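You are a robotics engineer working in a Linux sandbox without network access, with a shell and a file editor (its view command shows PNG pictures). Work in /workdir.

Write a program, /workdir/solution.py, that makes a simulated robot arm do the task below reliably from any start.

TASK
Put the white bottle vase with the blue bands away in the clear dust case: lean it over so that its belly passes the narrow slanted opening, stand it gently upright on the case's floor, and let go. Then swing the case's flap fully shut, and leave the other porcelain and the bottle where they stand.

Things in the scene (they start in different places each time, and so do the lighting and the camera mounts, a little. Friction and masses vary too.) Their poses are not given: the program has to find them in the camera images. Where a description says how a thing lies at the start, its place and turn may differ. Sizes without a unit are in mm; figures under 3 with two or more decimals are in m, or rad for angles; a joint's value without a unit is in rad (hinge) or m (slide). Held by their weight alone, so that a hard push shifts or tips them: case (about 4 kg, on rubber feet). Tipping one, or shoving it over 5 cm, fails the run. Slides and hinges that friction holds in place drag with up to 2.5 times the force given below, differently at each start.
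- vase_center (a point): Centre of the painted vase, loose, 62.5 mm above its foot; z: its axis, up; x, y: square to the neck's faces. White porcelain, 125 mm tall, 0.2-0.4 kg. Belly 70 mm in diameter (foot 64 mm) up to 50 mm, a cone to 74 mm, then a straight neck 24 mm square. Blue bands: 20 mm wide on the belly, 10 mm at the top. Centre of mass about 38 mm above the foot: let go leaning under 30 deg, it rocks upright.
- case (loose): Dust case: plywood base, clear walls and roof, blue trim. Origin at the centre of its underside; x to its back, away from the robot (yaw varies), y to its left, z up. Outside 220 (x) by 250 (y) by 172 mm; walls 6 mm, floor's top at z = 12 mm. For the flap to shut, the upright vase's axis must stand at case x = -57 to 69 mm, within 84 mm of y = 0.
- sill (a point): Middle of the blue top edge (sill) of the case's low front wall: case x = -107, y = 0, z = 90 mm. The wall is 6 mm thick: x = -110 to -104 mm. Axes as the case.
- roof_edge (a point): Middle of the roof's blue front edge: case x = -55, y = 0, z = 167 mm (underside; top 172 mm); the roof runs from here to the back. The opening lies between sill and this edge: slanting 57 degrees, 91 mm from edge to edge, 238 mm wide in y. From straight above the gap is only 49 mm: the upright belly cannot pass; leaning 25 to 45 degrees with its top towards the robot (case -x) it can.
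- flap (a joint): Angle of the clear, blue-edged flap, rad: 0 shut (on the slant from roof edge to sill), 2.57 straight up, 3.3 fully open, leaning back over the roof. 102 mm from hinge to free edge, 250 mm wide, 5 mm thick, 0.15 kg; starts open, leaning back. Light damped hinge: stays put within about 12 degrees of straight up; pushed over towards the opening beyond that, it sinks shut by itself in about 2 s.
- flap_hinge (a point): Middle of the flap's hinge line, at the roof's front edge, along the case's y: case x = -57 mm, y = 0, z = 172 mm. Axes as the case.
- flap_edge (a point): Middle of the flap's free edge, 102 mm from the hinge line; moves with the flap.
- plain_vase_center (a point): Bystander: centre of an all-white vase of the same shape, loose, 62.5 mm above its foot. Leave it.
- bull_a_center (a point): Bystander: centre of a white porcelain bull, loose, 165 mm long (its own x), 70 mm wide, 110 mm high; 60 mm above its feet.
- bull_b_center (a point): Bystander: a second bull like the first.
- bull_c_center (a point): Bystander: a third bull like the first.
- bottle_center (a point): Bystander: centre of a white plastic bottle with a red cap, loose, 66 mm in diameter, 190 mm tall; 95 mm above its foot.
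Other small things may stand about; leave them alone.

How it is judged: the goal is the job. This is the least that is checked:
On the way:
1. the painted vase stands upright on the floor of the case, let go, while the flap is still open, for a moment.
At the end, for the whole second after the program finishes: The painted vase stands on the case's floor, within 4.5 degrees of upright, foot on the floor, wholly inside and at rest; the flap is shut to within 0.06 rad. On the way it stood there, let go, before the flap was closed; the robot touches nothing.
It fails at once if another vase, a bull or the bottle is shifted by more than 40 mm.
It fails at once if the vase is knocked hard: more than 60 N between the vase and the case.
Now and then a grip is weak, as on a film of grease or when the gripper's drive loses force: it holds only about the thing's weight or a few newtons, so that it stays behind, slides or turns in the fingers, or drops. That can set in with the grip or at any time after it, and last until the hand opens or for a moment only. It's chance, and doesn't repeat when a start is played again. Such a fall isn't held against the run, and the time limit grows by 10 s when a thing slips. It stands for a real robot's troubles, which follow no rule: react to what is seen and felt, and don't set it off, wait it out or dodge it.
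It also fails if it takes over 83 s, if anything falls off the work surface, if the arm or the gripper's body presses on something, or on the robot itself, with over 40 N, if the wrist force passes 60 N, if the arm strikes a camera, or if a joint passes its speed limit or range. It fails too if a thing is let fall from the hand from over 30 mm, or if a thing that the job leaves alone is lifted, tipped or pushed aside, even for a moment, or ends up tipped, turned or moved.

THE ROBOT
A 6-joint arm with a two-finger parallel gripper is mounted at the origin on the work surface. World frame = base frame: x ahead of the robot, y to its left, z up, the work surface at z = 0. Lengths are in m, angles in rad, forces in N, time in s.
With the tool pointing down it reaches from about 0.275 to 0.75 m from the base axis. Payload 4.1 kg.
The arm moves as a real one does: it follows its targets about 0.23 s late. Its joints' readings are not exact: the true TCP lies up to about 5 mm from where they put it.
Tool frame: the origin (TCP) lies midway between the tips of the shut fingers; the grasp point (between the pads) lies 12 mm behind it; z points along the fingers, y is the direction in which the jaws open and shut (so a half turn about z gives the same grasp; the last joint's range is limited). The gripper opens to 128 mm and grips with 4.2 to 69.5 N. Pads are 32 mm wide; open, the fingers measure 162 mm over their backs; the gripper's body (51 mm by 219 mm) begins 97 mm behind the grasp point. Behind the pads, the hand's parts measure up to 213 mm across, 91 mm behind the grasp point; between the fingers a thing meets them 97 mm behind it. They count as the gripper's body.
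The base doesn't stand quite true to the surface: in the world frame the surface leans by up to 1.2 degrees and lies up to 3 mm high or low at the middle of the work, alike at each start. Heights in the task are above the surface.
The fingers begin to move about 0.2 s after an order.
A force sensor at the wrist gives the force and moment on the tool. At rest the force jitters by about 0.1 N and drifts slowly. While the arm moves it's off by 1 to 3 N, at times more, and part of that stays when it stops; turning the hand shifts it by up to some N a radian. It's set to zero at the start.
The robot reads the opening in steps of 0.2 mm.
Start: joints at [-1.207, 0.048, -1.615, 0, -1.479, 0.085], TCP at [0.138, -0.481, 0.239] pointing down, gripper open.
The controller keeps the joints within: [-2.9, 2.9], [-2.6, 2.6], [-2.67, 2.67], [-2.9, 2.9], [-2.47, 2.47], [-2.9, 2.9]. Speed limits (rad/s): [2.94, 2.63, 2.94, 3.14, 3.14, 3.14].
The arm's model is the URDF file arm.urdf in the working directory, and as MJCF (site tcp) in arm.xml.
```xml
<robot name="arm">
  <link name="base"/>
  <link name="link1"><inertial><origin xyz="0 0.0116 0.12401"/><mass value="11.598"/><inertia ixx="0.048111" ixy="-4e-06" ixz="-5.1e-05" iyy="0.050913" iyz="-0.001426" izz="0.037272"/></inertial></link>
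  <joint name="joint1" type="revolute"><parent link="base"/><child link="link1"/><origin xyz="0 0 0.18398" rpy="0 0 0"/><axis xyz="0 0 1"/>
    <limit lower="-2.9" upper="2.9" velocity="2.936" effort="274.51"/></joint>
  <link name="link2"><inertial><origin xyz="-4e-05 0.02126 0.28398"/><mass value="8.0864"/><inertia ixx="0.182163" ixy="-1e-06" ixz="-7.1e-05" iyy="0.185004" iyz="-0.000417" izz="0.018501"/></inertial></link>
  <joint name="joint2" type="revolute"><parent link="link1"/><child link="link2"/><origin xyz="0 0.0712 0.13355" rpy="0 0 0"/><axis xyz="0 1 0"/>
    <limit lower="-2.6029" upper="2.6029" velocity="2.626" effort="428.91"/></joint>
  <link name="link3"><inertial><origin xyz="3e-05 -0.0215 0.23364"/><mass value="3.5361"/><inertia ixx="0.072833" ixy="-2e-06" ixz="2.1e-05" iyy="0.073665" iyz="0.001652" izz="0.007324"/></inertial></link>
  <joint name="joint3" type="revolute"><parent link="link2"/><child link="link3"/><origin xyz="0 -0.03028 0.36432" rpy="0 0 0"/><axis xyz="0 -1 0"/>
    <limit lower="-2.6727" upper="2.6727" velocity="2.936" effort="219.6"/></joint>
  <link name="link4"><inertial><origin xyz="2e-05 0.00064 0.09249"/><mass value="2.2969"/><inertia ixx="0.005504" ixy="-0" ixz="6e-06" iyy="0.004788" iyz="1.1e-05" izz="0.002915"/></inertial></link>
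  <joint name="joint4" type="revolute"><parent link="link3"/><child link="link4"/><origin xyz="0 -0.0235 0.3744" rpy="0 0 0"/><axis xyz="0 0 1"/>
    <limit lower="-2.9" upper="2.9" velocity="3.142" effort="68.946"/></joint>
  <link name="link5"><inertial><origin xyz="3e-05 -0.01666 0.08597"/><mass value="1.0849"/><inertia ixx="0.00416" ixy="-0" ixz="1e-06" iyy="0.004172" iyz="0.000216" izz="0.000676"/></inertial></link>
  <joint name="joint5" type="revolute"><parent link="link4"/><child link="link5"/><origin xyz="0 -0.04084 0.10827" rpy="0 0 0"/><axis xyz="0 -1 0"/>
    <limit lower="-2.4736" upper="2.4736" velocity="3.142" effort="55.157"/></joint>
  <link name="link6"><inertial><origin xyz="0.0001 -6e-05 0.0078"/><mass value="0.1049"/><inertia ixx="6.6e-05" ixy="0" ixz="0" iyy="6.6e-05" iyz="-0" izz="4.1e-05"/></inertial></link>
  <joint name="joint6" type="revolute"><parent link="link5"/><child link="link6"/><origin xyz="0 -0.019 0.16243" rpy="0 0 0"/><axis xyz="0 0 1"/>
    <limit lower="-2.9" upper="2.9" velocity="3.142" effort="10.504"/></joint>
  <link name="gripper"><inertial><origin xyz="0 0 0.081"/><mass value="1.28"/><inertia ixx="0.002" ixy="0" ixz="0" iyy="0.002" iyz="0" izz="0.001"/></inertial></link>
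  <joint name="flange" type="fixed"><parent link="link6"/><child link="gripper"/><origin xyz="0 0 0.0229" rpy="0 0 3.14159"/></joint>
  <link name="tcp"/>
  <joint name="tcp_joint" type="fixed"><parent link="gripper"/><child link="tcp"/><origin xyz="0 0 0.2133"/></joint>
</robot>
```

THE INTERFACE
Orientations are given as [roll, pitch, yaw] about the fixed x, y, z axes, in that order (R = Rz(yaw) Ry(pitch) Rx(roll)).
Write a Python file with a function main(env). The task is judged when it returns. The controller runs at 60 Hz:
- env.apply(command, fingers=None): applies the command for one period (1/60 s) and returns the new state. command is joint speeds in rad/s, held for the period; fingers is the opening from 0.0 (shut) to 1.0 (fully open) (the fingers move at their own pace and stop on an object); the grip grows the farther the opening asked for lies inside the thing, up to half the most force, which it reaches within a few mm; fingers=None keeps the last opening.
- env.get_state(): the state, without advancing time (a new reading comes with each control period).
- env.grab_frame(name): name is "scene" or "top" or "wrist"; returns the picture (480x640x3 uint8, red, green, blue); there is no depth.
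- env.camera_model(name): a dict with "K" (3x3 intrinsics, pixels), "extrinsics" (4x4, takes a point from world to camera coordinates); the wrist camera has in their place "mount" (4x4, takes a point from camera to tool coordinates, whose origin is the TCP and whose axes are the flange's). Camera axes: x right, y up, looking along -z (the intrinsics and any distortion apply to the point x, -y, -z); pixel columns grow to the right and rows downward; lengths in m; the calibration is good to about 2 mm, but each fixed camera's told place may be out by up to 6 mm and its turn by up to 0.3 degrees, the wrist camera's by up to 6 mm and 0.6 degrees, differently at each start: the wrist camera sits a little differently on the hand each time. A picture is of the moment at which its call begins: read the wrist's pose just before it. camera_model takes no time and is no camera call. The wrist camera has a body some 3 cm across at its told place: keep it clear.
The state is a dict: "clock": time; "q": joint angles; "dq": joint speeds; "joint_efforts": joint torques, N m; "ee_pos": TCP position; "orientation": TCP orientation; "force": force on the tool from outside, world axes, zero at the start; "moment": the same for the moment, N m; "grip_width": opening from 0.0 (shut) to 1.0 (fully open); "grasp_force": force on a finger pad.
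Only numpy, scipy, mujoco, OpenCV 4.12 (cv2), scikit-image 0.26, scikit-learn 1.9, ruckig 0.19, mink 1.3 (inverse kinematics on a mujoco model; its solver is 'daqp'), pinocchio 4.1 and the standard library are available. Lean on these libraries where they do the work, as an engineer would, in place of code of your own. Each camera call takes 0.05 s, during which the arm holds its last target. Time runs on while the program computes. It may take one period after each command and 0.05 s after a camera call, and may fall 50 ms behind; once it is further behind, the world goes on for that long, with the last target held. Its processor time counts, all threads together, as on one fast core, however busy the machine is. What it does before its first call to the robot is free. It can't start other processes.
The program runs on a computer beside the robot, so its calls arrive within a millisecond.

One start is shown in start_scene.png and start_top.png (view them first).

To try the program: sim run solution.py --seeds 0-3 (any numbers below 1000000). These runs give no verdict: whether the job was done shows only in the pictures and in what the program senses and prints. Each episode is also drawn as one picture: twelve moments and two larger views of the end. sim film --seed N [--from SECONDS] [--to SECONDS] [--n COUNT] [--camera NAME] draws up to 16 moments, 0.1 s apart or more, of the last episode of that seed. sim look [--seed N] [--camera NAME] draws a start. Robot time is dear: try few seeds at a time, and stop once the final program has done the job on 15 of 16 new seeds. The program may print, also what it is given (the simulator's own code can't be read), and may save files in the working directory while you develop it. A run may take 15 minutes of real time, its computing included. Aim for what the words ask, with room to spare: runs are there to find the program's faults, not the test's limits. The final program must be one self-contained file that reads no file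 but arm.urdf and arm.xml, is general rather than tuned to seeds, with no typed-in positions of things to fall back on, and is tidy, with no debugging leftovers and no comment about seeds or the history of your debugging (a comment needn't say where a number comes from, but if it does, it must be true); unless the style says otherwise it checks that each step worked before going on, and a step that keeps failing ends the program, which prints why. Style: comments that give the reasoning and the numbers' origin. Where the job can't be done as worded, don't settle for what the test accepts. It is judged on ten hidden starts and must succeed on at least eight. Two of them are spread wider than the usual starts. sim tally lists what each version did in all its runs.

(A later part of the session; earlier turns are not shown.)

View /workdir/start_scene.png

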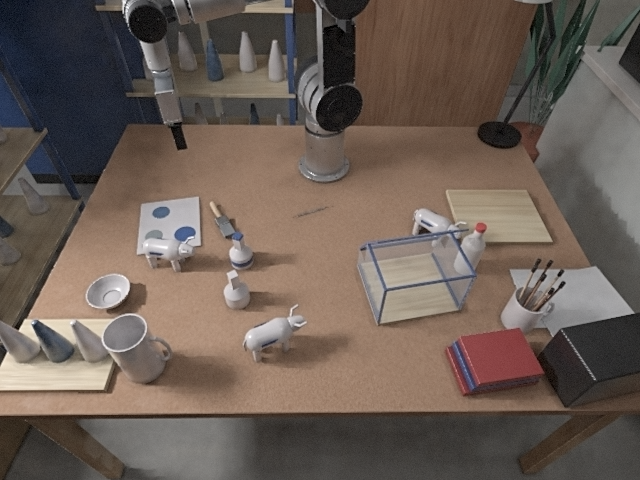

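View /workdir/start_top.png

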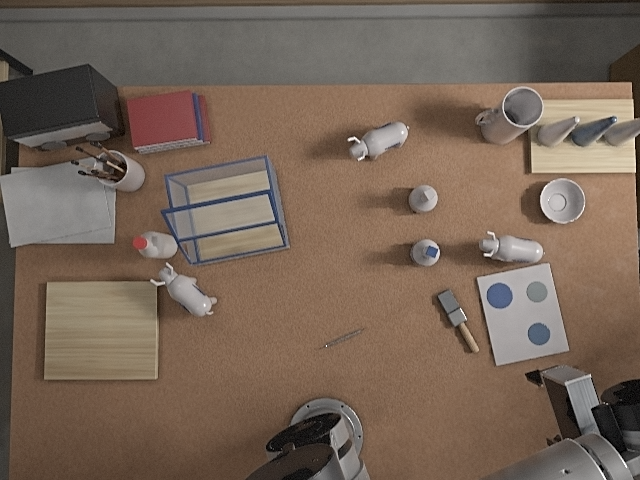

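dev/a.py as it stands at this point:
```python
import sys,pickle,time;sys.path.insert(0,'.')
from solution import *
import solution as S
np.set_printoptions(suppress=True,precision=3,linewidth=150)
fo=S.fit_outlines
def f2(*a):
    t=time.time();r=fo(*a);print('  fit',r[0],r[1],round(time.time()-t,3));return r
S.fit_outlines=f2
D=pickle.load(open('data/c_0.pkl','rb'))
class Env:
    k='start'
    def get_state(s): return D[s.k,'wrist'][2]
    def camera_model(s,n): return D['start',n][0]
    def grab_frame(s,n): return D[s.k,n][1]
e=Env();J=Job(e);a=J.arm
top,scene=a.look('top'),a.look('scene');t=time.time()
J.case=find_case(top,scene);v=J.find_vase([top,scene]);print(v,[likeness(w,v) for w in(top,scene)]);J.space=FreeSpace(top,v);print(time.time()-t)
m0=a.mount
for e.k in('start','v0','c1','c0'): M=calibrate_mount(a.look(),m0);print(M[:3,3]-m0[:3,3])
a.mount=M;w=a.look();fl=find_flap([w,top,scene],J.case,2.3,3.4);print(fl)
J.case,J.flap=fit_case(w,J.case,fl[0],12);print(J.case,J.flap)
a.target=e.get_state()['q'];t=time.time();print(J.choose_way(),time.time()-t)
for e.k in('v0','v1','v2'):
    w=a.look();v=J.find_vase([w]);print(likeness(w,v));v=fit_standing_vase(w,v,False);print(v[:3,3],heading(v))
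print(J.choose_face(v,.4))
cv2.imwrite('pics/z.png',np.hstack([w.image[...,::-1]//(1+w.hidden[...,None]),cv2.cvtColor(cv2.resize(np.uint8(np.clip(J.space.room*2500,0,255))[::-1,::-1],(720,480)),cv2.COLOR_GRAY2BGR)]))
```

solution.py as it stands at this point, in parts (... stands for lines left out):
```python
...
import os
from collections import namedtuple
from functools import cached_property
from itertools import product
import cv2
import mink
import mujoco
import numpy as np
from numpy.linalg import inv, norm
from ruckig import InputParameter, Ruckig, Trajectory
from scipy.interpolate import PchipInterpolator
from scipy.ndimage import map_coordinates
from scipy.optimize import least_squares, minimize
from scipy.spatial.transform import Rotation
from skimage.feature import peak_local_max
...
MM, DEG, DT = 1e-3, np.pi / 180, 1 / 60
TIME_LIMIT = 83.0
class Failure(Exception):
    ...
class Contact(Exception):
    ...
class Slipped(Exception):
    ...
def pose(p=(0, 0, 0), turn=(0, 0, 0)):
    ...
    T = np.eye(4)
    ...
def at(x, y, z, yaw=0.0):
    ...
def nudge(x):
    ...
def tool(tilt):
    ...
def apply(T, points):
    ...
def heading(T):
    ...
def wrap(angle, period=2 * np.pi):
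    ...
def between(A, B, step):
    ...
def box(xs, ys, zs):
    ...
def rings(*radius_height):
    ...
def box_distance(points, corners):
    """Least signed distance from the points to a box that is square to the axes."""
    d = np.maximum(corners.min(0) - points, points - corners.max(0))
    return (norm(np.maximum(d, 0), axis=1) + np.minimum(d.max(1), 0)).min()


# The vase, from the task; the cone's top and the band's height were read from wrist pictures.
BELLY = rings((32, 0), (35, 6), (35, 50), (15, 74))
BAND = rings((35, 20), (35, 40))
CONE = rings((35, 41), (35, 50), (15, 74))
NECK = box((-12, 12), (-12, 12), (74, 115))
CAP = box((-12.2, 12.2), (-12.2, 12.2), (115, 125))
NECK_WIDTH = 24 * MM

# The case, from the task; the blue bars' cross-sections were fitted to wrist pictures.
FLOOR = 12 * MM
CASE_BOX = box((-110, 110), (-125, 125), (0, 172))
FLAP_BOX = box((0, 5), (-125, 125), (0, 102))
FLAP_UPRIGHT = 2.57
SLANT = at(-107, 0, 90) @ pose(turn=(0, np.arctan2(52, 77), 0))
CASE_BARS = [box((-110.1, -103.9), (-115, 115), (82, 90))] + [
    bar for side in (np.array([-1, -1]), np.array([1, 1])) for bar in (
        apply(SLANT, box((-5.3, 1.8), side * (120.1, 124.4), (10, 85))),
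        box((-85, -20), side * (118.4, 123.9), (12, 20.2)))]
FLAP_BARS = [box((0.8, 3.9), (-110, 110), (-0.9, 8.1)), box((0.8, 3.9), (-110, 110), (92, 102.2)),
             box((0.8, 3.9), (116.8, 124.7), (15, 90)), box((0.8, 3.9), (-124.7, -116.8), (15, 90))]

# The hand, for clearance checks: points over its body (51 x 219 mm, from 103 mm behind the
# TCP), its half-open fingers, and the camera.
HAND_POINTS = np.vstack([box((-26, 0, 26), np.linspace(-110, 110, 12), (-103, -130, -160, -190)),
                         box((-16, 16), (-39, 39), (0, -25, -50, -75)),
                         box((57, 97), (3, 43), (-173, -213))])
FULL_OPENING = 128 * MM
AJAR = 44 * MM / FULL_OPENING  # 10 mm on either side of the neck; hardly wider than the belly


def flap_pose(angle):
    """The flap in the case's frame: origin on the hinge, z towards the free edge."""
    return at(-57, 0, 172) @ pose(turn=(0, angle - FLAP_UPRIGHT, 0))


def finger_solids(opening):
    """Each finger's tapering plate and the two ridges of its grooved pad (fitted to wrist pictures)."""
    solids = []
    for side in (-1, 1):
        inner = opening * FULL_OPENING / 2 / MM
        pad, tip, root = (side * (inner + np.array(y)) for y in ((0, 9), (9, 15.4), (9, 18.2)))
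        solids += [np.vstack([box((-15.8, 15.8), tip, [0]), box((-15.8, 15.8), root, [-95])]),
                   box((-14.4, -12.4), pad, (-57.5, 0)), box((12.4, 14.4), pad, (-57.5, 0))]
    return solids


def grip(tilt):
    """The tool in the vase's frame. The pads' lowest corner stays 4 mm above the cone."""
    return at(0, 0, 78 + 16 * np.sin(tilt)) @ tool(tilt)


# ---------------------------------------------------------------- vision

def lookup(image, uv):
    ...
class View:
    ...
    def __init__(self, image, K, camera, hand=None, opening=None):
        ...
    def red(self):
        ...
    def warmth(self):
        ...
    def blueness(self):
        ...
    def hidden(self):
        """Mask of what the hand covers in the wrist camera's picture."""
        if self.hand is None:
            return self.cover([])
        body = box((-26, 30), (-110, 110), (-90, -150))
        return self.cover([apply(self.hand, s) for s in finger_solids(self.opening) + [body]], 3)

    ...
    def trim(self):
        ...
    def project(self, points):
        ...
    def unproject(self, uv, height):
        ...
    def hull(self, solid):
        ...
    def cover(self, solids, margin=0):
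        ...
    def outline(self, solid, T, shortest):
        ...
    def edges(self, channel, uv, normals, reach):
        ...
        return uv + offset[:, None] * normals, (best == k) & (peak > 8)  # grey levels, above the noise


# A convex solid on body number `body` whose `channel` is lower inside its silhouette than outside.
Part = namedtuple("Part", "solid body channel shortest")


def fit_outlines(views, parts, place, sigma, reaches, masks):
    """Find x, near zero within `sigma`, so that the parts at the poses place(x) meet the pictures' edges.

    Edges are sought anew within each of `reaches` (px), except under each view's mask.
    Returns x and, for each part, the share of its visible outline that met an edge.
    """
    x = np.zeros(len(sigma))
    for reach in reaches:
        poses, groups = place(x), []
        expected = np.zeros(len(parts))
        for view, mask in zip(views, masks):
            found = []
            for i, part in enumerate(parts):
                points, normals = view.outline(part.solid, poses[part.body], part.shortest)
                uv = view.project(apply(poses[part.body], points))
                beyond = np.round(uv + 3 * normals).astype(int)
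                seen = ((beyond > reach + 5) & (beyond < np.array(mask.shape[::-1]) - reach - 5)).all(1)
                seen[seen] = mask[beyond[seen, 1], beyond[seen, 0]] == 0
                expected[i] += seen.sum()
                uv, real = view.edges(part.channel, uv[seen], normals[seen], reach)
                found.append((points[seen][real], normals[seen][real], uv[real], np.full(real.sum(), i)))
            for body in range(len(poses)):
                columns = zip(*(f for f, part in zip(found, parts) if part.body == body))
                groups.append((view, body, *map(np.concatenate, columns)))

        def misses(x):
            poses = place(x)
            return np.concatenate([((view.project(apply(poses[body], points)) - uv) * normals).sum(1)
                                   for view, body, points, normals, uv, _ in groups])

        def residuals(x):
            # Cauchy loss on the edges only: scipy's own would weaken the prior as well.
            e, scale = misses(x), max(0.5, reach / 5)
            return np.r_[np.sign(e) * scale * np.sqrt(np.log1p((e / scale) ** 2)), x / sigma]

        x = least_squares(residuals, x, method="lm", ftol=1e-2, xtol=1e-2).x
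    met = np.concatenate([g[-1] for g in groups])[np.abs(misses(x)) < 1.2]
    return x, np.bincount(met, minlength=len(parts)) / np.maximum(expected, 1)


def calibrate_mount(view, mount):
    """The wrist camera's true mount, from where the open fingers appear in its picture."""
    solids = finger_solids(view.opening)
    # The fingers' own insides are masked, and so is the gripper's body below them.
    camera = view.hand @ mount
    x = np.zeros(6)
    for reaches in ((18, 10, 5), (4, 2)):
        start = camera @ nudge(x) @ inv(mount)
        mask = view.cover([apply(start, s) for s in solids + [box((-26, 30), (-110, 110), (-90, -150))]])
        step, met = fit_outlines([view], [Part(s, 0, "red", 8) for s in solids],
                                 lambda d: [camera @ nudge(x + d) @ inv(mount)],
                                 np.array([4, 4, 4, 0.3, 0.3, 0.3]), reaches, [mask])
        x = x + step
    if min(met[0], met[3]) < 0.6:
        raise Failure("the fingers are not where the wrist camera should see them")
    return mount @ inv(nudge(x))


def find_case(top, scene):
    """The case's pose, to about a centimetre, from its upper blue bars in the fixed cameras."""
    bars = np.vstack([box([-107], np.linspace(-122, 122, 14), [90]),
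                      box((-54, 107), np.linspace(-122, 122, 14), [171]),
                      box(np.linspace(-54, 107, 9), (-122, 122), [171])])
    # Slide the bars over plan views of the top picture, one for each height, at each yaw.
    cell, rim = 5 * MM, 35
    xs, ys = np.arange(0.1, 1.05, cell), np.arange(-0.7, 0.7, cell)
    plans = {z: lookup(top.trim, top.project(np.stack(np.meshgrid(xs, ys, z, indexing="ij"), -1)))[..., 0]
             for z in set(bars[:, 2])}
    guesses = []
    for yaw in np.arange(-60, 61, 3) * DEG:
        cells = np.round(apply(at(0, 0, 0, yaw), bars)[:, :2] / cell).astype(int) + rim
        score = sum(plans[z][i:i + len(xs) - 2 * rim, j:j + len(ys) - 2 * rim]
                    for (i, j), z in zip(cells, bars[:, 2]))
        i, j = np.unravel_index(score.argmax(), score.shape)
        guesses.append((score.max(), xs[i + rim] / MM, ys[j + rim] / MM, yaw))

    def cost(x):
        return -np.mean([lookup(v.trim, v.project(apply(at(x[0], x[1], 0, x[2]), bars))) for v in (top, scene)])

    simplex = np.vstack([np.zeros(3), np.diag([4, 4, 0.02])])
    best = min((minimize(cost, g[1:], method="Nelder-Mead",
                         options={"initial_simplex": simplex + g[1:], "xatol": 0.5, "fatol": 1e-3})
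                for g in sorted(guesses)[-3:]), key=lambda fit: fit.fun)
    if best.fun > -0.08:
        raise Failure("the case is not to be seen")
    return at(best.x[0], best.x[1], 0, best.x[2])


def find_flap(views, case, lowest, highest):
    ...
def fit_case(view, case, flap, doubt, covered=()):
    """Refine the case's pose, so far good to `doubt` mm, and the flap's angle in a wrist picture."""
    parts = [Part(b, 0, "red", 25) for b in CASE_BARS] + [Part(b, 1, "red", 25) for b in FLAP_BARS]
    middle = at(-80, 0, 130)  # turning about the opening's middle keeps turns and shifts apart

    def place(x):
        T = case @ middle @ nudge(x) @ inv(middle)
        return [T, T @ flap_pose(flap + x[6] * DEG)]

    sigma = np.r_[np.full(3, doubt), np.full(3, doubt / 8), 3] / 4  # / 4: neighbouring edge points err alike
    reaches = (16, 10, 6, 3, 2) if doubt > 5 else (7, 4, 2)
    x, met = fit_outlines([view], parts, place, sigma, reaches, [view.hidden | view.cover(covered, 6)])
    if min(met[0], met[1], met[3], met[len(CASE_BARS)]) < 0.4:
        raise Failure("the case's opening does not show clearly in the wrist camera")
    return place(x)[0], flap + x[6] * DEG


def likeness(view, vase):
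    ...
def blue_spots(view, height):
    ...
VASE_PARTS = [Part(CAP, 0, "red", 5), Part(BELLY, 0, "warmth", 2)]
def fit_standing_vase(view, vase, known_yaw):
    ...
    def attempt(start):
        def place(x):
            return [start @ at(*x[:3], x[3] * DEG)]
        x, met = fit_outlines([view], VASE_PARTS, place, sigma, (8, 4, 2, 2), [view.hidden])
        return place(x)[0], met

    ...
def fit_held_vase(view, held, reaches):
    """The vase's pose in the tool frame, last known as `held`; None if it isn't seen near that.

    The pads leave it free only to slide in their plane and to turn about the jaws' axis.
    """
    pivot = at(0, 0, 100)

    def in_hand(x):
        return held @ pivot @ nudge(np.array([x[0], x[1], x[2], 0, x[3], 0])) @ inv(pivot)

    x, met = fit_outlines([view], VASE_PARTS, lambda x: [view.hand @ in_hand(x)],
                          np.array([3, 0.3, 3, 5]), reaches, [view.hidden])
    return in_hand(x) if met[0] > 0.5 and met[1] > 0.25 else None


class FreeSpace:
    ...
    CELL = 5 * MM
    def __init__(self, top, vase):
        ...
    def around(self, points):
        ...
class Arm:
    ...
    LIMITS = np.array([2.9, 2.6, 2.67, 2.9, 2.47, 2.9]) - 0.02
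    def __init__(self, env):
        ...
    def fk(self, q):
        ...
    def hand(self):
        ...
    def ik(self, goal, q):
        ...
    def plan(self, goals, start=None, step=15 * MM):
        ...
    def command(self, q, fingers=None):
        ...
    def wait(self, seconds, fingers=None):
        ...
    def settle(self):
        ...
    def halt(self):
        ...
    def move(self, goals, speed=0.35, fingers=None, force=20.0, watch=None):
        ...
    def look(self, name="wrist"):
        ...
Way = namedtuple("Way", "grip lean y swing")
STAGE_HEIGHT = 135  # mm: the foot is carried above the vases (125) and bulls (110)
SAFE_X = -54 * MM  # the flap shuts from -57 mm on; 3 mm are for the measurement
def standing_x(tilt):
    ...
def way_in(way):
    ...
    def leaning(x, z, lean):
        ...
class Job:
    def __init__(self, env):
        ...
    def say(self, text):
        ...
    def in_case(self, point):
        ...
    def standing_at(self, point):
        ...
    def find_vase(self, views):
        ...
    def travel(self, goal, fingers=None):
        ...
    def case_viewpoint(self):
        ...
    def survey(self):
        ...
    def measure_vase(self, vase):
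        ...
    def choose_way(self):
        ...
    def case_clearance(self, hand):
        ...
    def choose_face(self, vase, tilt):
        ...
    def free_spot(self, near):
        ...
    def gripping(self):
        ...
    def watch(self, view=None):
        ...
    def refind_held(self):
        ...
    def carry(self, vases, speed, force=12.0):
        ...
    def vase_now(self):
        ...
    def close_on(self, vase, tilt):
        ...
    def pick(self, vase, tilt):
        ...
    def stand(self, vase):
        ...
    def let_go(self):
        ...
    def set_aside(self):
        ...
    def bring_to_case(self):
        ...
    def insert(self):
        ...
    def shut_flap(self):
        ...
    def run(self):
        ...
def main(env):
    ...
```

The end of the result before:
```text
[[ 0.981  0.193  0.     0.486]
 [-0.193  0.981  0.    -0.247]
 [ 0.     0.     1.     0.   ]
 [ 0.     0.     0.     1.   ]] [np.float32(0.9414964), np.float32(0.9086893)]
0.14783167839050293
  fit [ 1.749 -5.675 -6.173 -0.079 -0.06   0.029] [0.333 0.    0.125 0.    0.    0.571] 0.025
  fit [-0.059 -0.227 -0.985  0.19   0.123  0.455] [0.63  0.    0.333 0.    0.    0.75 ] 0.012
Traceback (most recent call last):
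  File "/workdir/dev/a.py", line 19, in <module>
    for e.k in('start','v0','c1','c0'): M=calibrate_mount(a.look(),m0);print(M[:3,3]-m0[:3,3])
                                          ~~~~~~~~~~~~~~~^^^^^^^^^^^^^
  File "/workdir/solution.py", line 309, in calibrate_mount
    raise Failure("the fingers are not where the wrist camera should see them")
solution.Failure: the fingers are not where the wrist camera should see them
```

```bash
cd /workdir; python - <<'E'
s=open('solution.py').read()
a=s.index('def fit_outlines');b=s.index('def find_case')
s=s[:a]+'''def fit_outlines(view, parts, place, sigma, reaches, masked=None):
    """Find x, near zero within `sigma`, so that the parts at the poses place(x) meet the picture's edges.

    Edges are sought anew within each of `reaches` (px), except under the mask masked(poses),
    by default the hand. Returns x and each part's share of visible outline that met an edge.
    """
    x = np.zeros(len(sigma))
    for reach in reaches:
        poses, found, expected = place(x), [], []
        mask = masked(poses) if masked else view.hidden
        for i, part in enumerate(parts):
            points, normals = view.outline(part.solid, poses[part.body], part.shortest)
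            uv = view.project(apply(poses[part.body], points))
            beyond = np.round(uv + 3 * normals).astype(int)
            seen = ((beyond > reach + 5) & (beyond < np.array(mask.shape[::-1]) - reach - 5)).all(1)
            seen[seen] = mask[beyond[seen, 1], beyond[seen, 0]] == 0
            expected.append(max(seen.sum(), 1))
            uv, real = view.edges(part.channel, uv[seen], normals[seen], reach)
            found.append((points[seen][real], normals[seen][real], uv[real], np.full(real.sum(), i)))
        points, normals, uv, owner = map(np.concatenate, zip(*found))
        body = np.array([part.body for part in parts])[owner]

        def misses(x):
            moved = np.array([apply(T, points) for T in place(x)])[body, np.arange(len(body))]
            return ((view.project(moved) - uv) * normals).sum(1)

        def residuals(x):
            # Cauchy loss on the edges only: scipy's own would weaken the prior as well.
            e, scale = misses(x), max(0.5, reach / 3)
            return np.r_[np.sign(e) * scale * np.sqrt(np.log1p((e / scale) ** 2)), x / sigma]

        # Solved for x + 1, because the solver sizes its first step by the starting point.
        x = least_squares(lambda y: residuals(y - 1), x + 1, method="lm", ftol=1e-3, xtol=1e-3).x - 1
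    return x, np.bincount(owner[np.abs(misses(x)) < 1.2], minlength=len(parts)) / expected


def calibrate_mount(view, mount):
    """The wrist camera's true mount, from where the open fingers appear in its picture."""
    solids = finger_solids(view.opening)
    x, met = fit_outlines(view, [Part(s, 0, "red", 8) for s in solids],
                          lambda x: [view.hand @ mount @ nudge(x) @ inv(mount)],
                          np.array([4, 4, 4, 0.3, 0.3, 0.3]), (20, 12, 6, 3, 2),
                          lambda poses: view.cover([apply(poses[0], s) for s in solids + [HAND_BODY]]))
    if min(met[0], met[3]) < 0.5:
        raise Failure("the fingers are not where the wrist camera should see them")
    return mount @ inv(nudge(x))


'''+s[b:]
s=s.replace('''        body = box((-26, 30), (-110, 110), (-90, -150))
        return self.cover([apply(self.hand, s) for s in finger_solids(self.opening) + [body]], 3)''','''        return self.cover([apply(self.hand, s) for s in finger_solids(self.opening) + [HAND_BODY]], 3)''')
s=s.replace("FULL_OPENING = 128","HAND_BODY = box((-26, 19), (-110, 110), (-90, -150))  # as it hides things from the wrist camera\nFULL_OPENING = 128")
s=s.replace("x, met = fit_outlines([view], parts, place, sigma, reaches, [view.hidden | view.cover(covered, 6)])","mask = view.hidden | view.cover(covered, 6)\n    x, met = fit_outlines(view, parts, place, sigma, reaches, lambda poses: mask)")
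s=s.replace("fit_outlines([view],","fit_outlines(view,").replace(", [view.hidden])",")")
open('solution.py','w').write(s)
E
python dev/a.py
```

View /workdir/pics/z.png

```text
[[ 0.981  0.193  0.     0.486]
 [-0.193  0.981  0.    -0.247]
 [ 0.     0.     1.     0.   ]
 [ 0.     0.     0.     1.   ]] [np.float32(0.9414964), np.float32(0.9086893)]
0.09807610511779785
  fit [ 1.621 -2.242 -6.452 -0.048  0.145  0.117] [0.8   0.556 0.333 0.769 0.75  0.   ] 0.027
[ 0.004 -0.002 -0.006]
  fit [ 4.069 -2.098 -0.253  0.006 -0.019  0.014] [0.724 0.    0.    0.138 0.    0.125] 0.028
Traceback (most recent call last):
  File "/workdir/dev/a.py", line 19, in <module>
    for e.k in('start','v0','c1','c0'): M=calibrate_mount(a.look(),m0);print(M[:3,3]-m0[:3,3])
                                          ~~~~~~~~~~~~~~~^^^^^^^^^^^^^
  File "/workdir/solution.py", line 299, in calibrate_mount
    raise Failure("the fingers are not where the wrist camera should see them")
solution.Failure: the fingers are not where the wrist camera should see them
```

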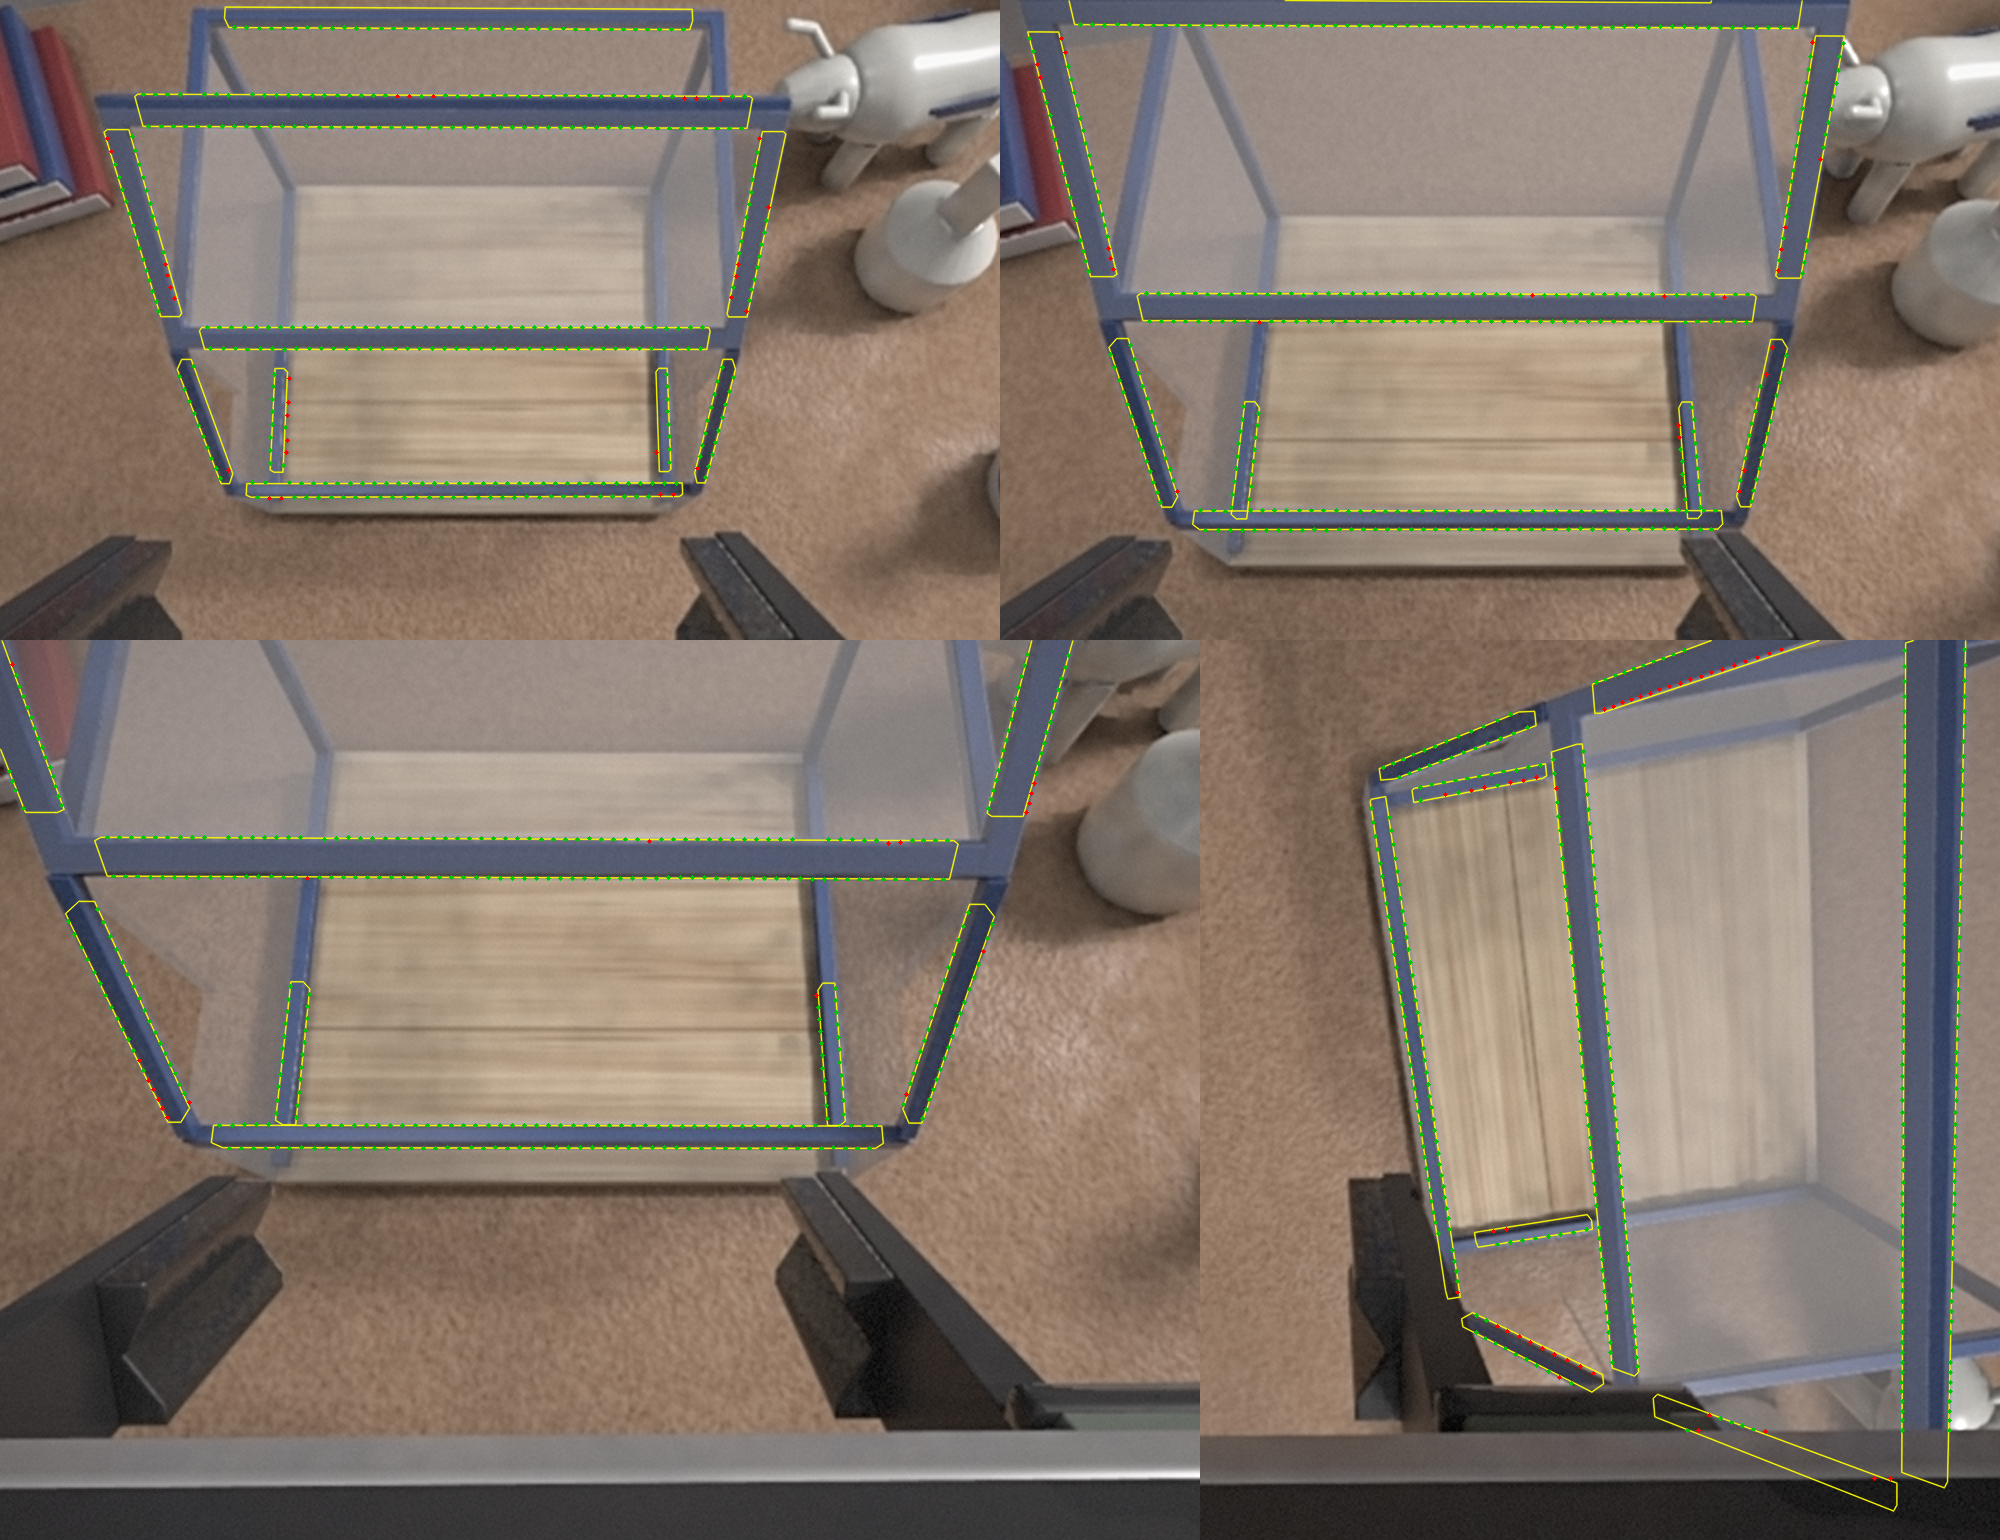

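```bash
cd /workdir; python - <<'E'
s=open('solution.py').read()
a=s.index('def finger_solids');b=s.index('def grip(')
s=s[:a]+'''def finger_solids(opening):
    """Each finger's tapering plate and the two halves of its V-grooved pad (fitted to wrist pictures)."""
    solids = []
    for side in (-1, 1):
        inner = opening * FULL_OPENING / 2 / MM
        ridge, groove, tip, root = (side * (inner + np.array(y)) for y in ((0, 9), (5.5, 9), (9, 15.4), (9, 18.2)))
        solids.append(np.vstack([box((-15.8, 15.8), tip, [0]), box((-15.8, 15.8), root, [-95])]))
        solids += [np.vstack([box((12.4 * half, 14.4 * half), ridge, (-57.5, 0)), box([0], groove, (-57.5, 0))])
                   for half in (-1, 1)]
    return solids


'''+s[b:]
a=s.index('def calibrate_mount');b=s.index('def find_case')
s=s[:a]+'''def calibrate_mount(view, mount):
    """The wrist camera's true mount, from where the open fingers appear in its picture."""
    solids = finger_solids(view.opening)

    def masked(poses):
        return view.cover([apply(poses[0], s) for s in solids + [HAND_BODY]])

    # The told mount can be 20 px out, so first try shifts on a grid for the darkest-inside outline.
    points, normals = map(np.vstack, zip(*(view.outline(s, view.hand, 8) for s in solids)))
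    outer = lookup(masked([view.hand]), view.project(apply(view.hand, points)) + 3 * normals) == 0
    steps = np.arange(-9, 9.1, 1.5)
    shifts = box(steps, steps, steps)
    uv = view.project(apply(view.hand, points[outer] + shifts[:, None]))
    step = lookup(view.red, uv + 2.5 * normals[outer]) - lookup(view.red, uv - 2.5 * normals[outer])
    start = pose(shifts[np.clip(step, 0, 40).sum(1).argmax()])

    def error(x):
        return start @ mount @ nudge(x) @ inv(mount)

    x, met = fit_outlines(view, [Part(s, 0, "red", 8) for s in solids], lambda x: [view.hand @ error(x)],
                          np.array([3, 3, 3, 0.3, 0.3, 0.3]), (5, 3, 2), masked)
    if min(met[0], met[3]) < 0.5:
        raise Failure("the fingers are not where the wrist camera should see them")
    return inv(error(x)) @ mount


'''+s[b:]
open('solution.py','w').write(s)
E
python dev/a.py
```

View /workdir/pics/z.png

```text
[[ 0.981  0.193  0.     0.486]
 [-0.193  0.981  0.    -0.247]
 [ 0.     0.     1.     0.   ]
 [ 0.     0.     0.     1.   ]] [np.float32(0.9414964), np.float32(0.9086893)]
0.10129475593566895
  fit [ 0.193  0.597  1.336 -0.007  0.257  0.293] [1.    1.    1.    1.    1.    0.833] 0.017
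[ 0.004 -0.002  0.003]
  fit [-0.084  0.444  1.258  0.037  0.164  0.228] [0.955 0.923 1.    0.84  1.    1.   ] 0.015
[ 0.004 -0.001  0.003]
  fit [ 0.48  -0.166 -1.83  -0.018  0.299  0.181] [1.    0.923 1.    1.    0.909 0.833] 0.014
[ 0.004 -0.002  0.003]
  fit [ 0.339  0.938 -0.226  0.011  0.291  0.241] [1.    0.923 1.    1.    1.    1.   ] 0.014
[ 0.004 -0.002  0.003]
(np.float64(3.269999999999979), np.float32(0.56616753))
  fit [-1.881  0.71   2.574  0.405 -0.584 -0.005  0.33 ] [0.983 1.    0.5   0.55  0.812 0.983 0.967 0.871 0.767] 0.04
[[ 0.981  0.193 -0.011  0.649]
 [-0.193  0.981 -0.005  0.096]
 [ 0.01   0.007  1.     0.003]
 [ 0.     0.     0.     1.   ]] 3.2757625821294134
Way(grip=0.4537856055185257, lean=0.6283185307179586, y=45, swing=0.0) 0.010867118835449219
0.9752404
  fit [ 2.735 -0.99   0.5    9.697] [0.25  0.694] 0.012
  fit [-0.167  0.192  0.127  5.738] [1.    0.361] 0.012
  fit [ 0.448 -2.78   0.688 -5.036] [0.25  0.667] 0.014
Traceback (most recent call last):
  File "/workdir/dev/a.py", line 24, in <module>
    w=a.look();v=J.find_vase([w]);print(likeness(w,v));v=fit_standing_vase(w,v,False);print(v[:3,3],heading(v))
                                                                                            ~^^^^^^
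TypeError: 'NoneType' object is not subscriptable
```

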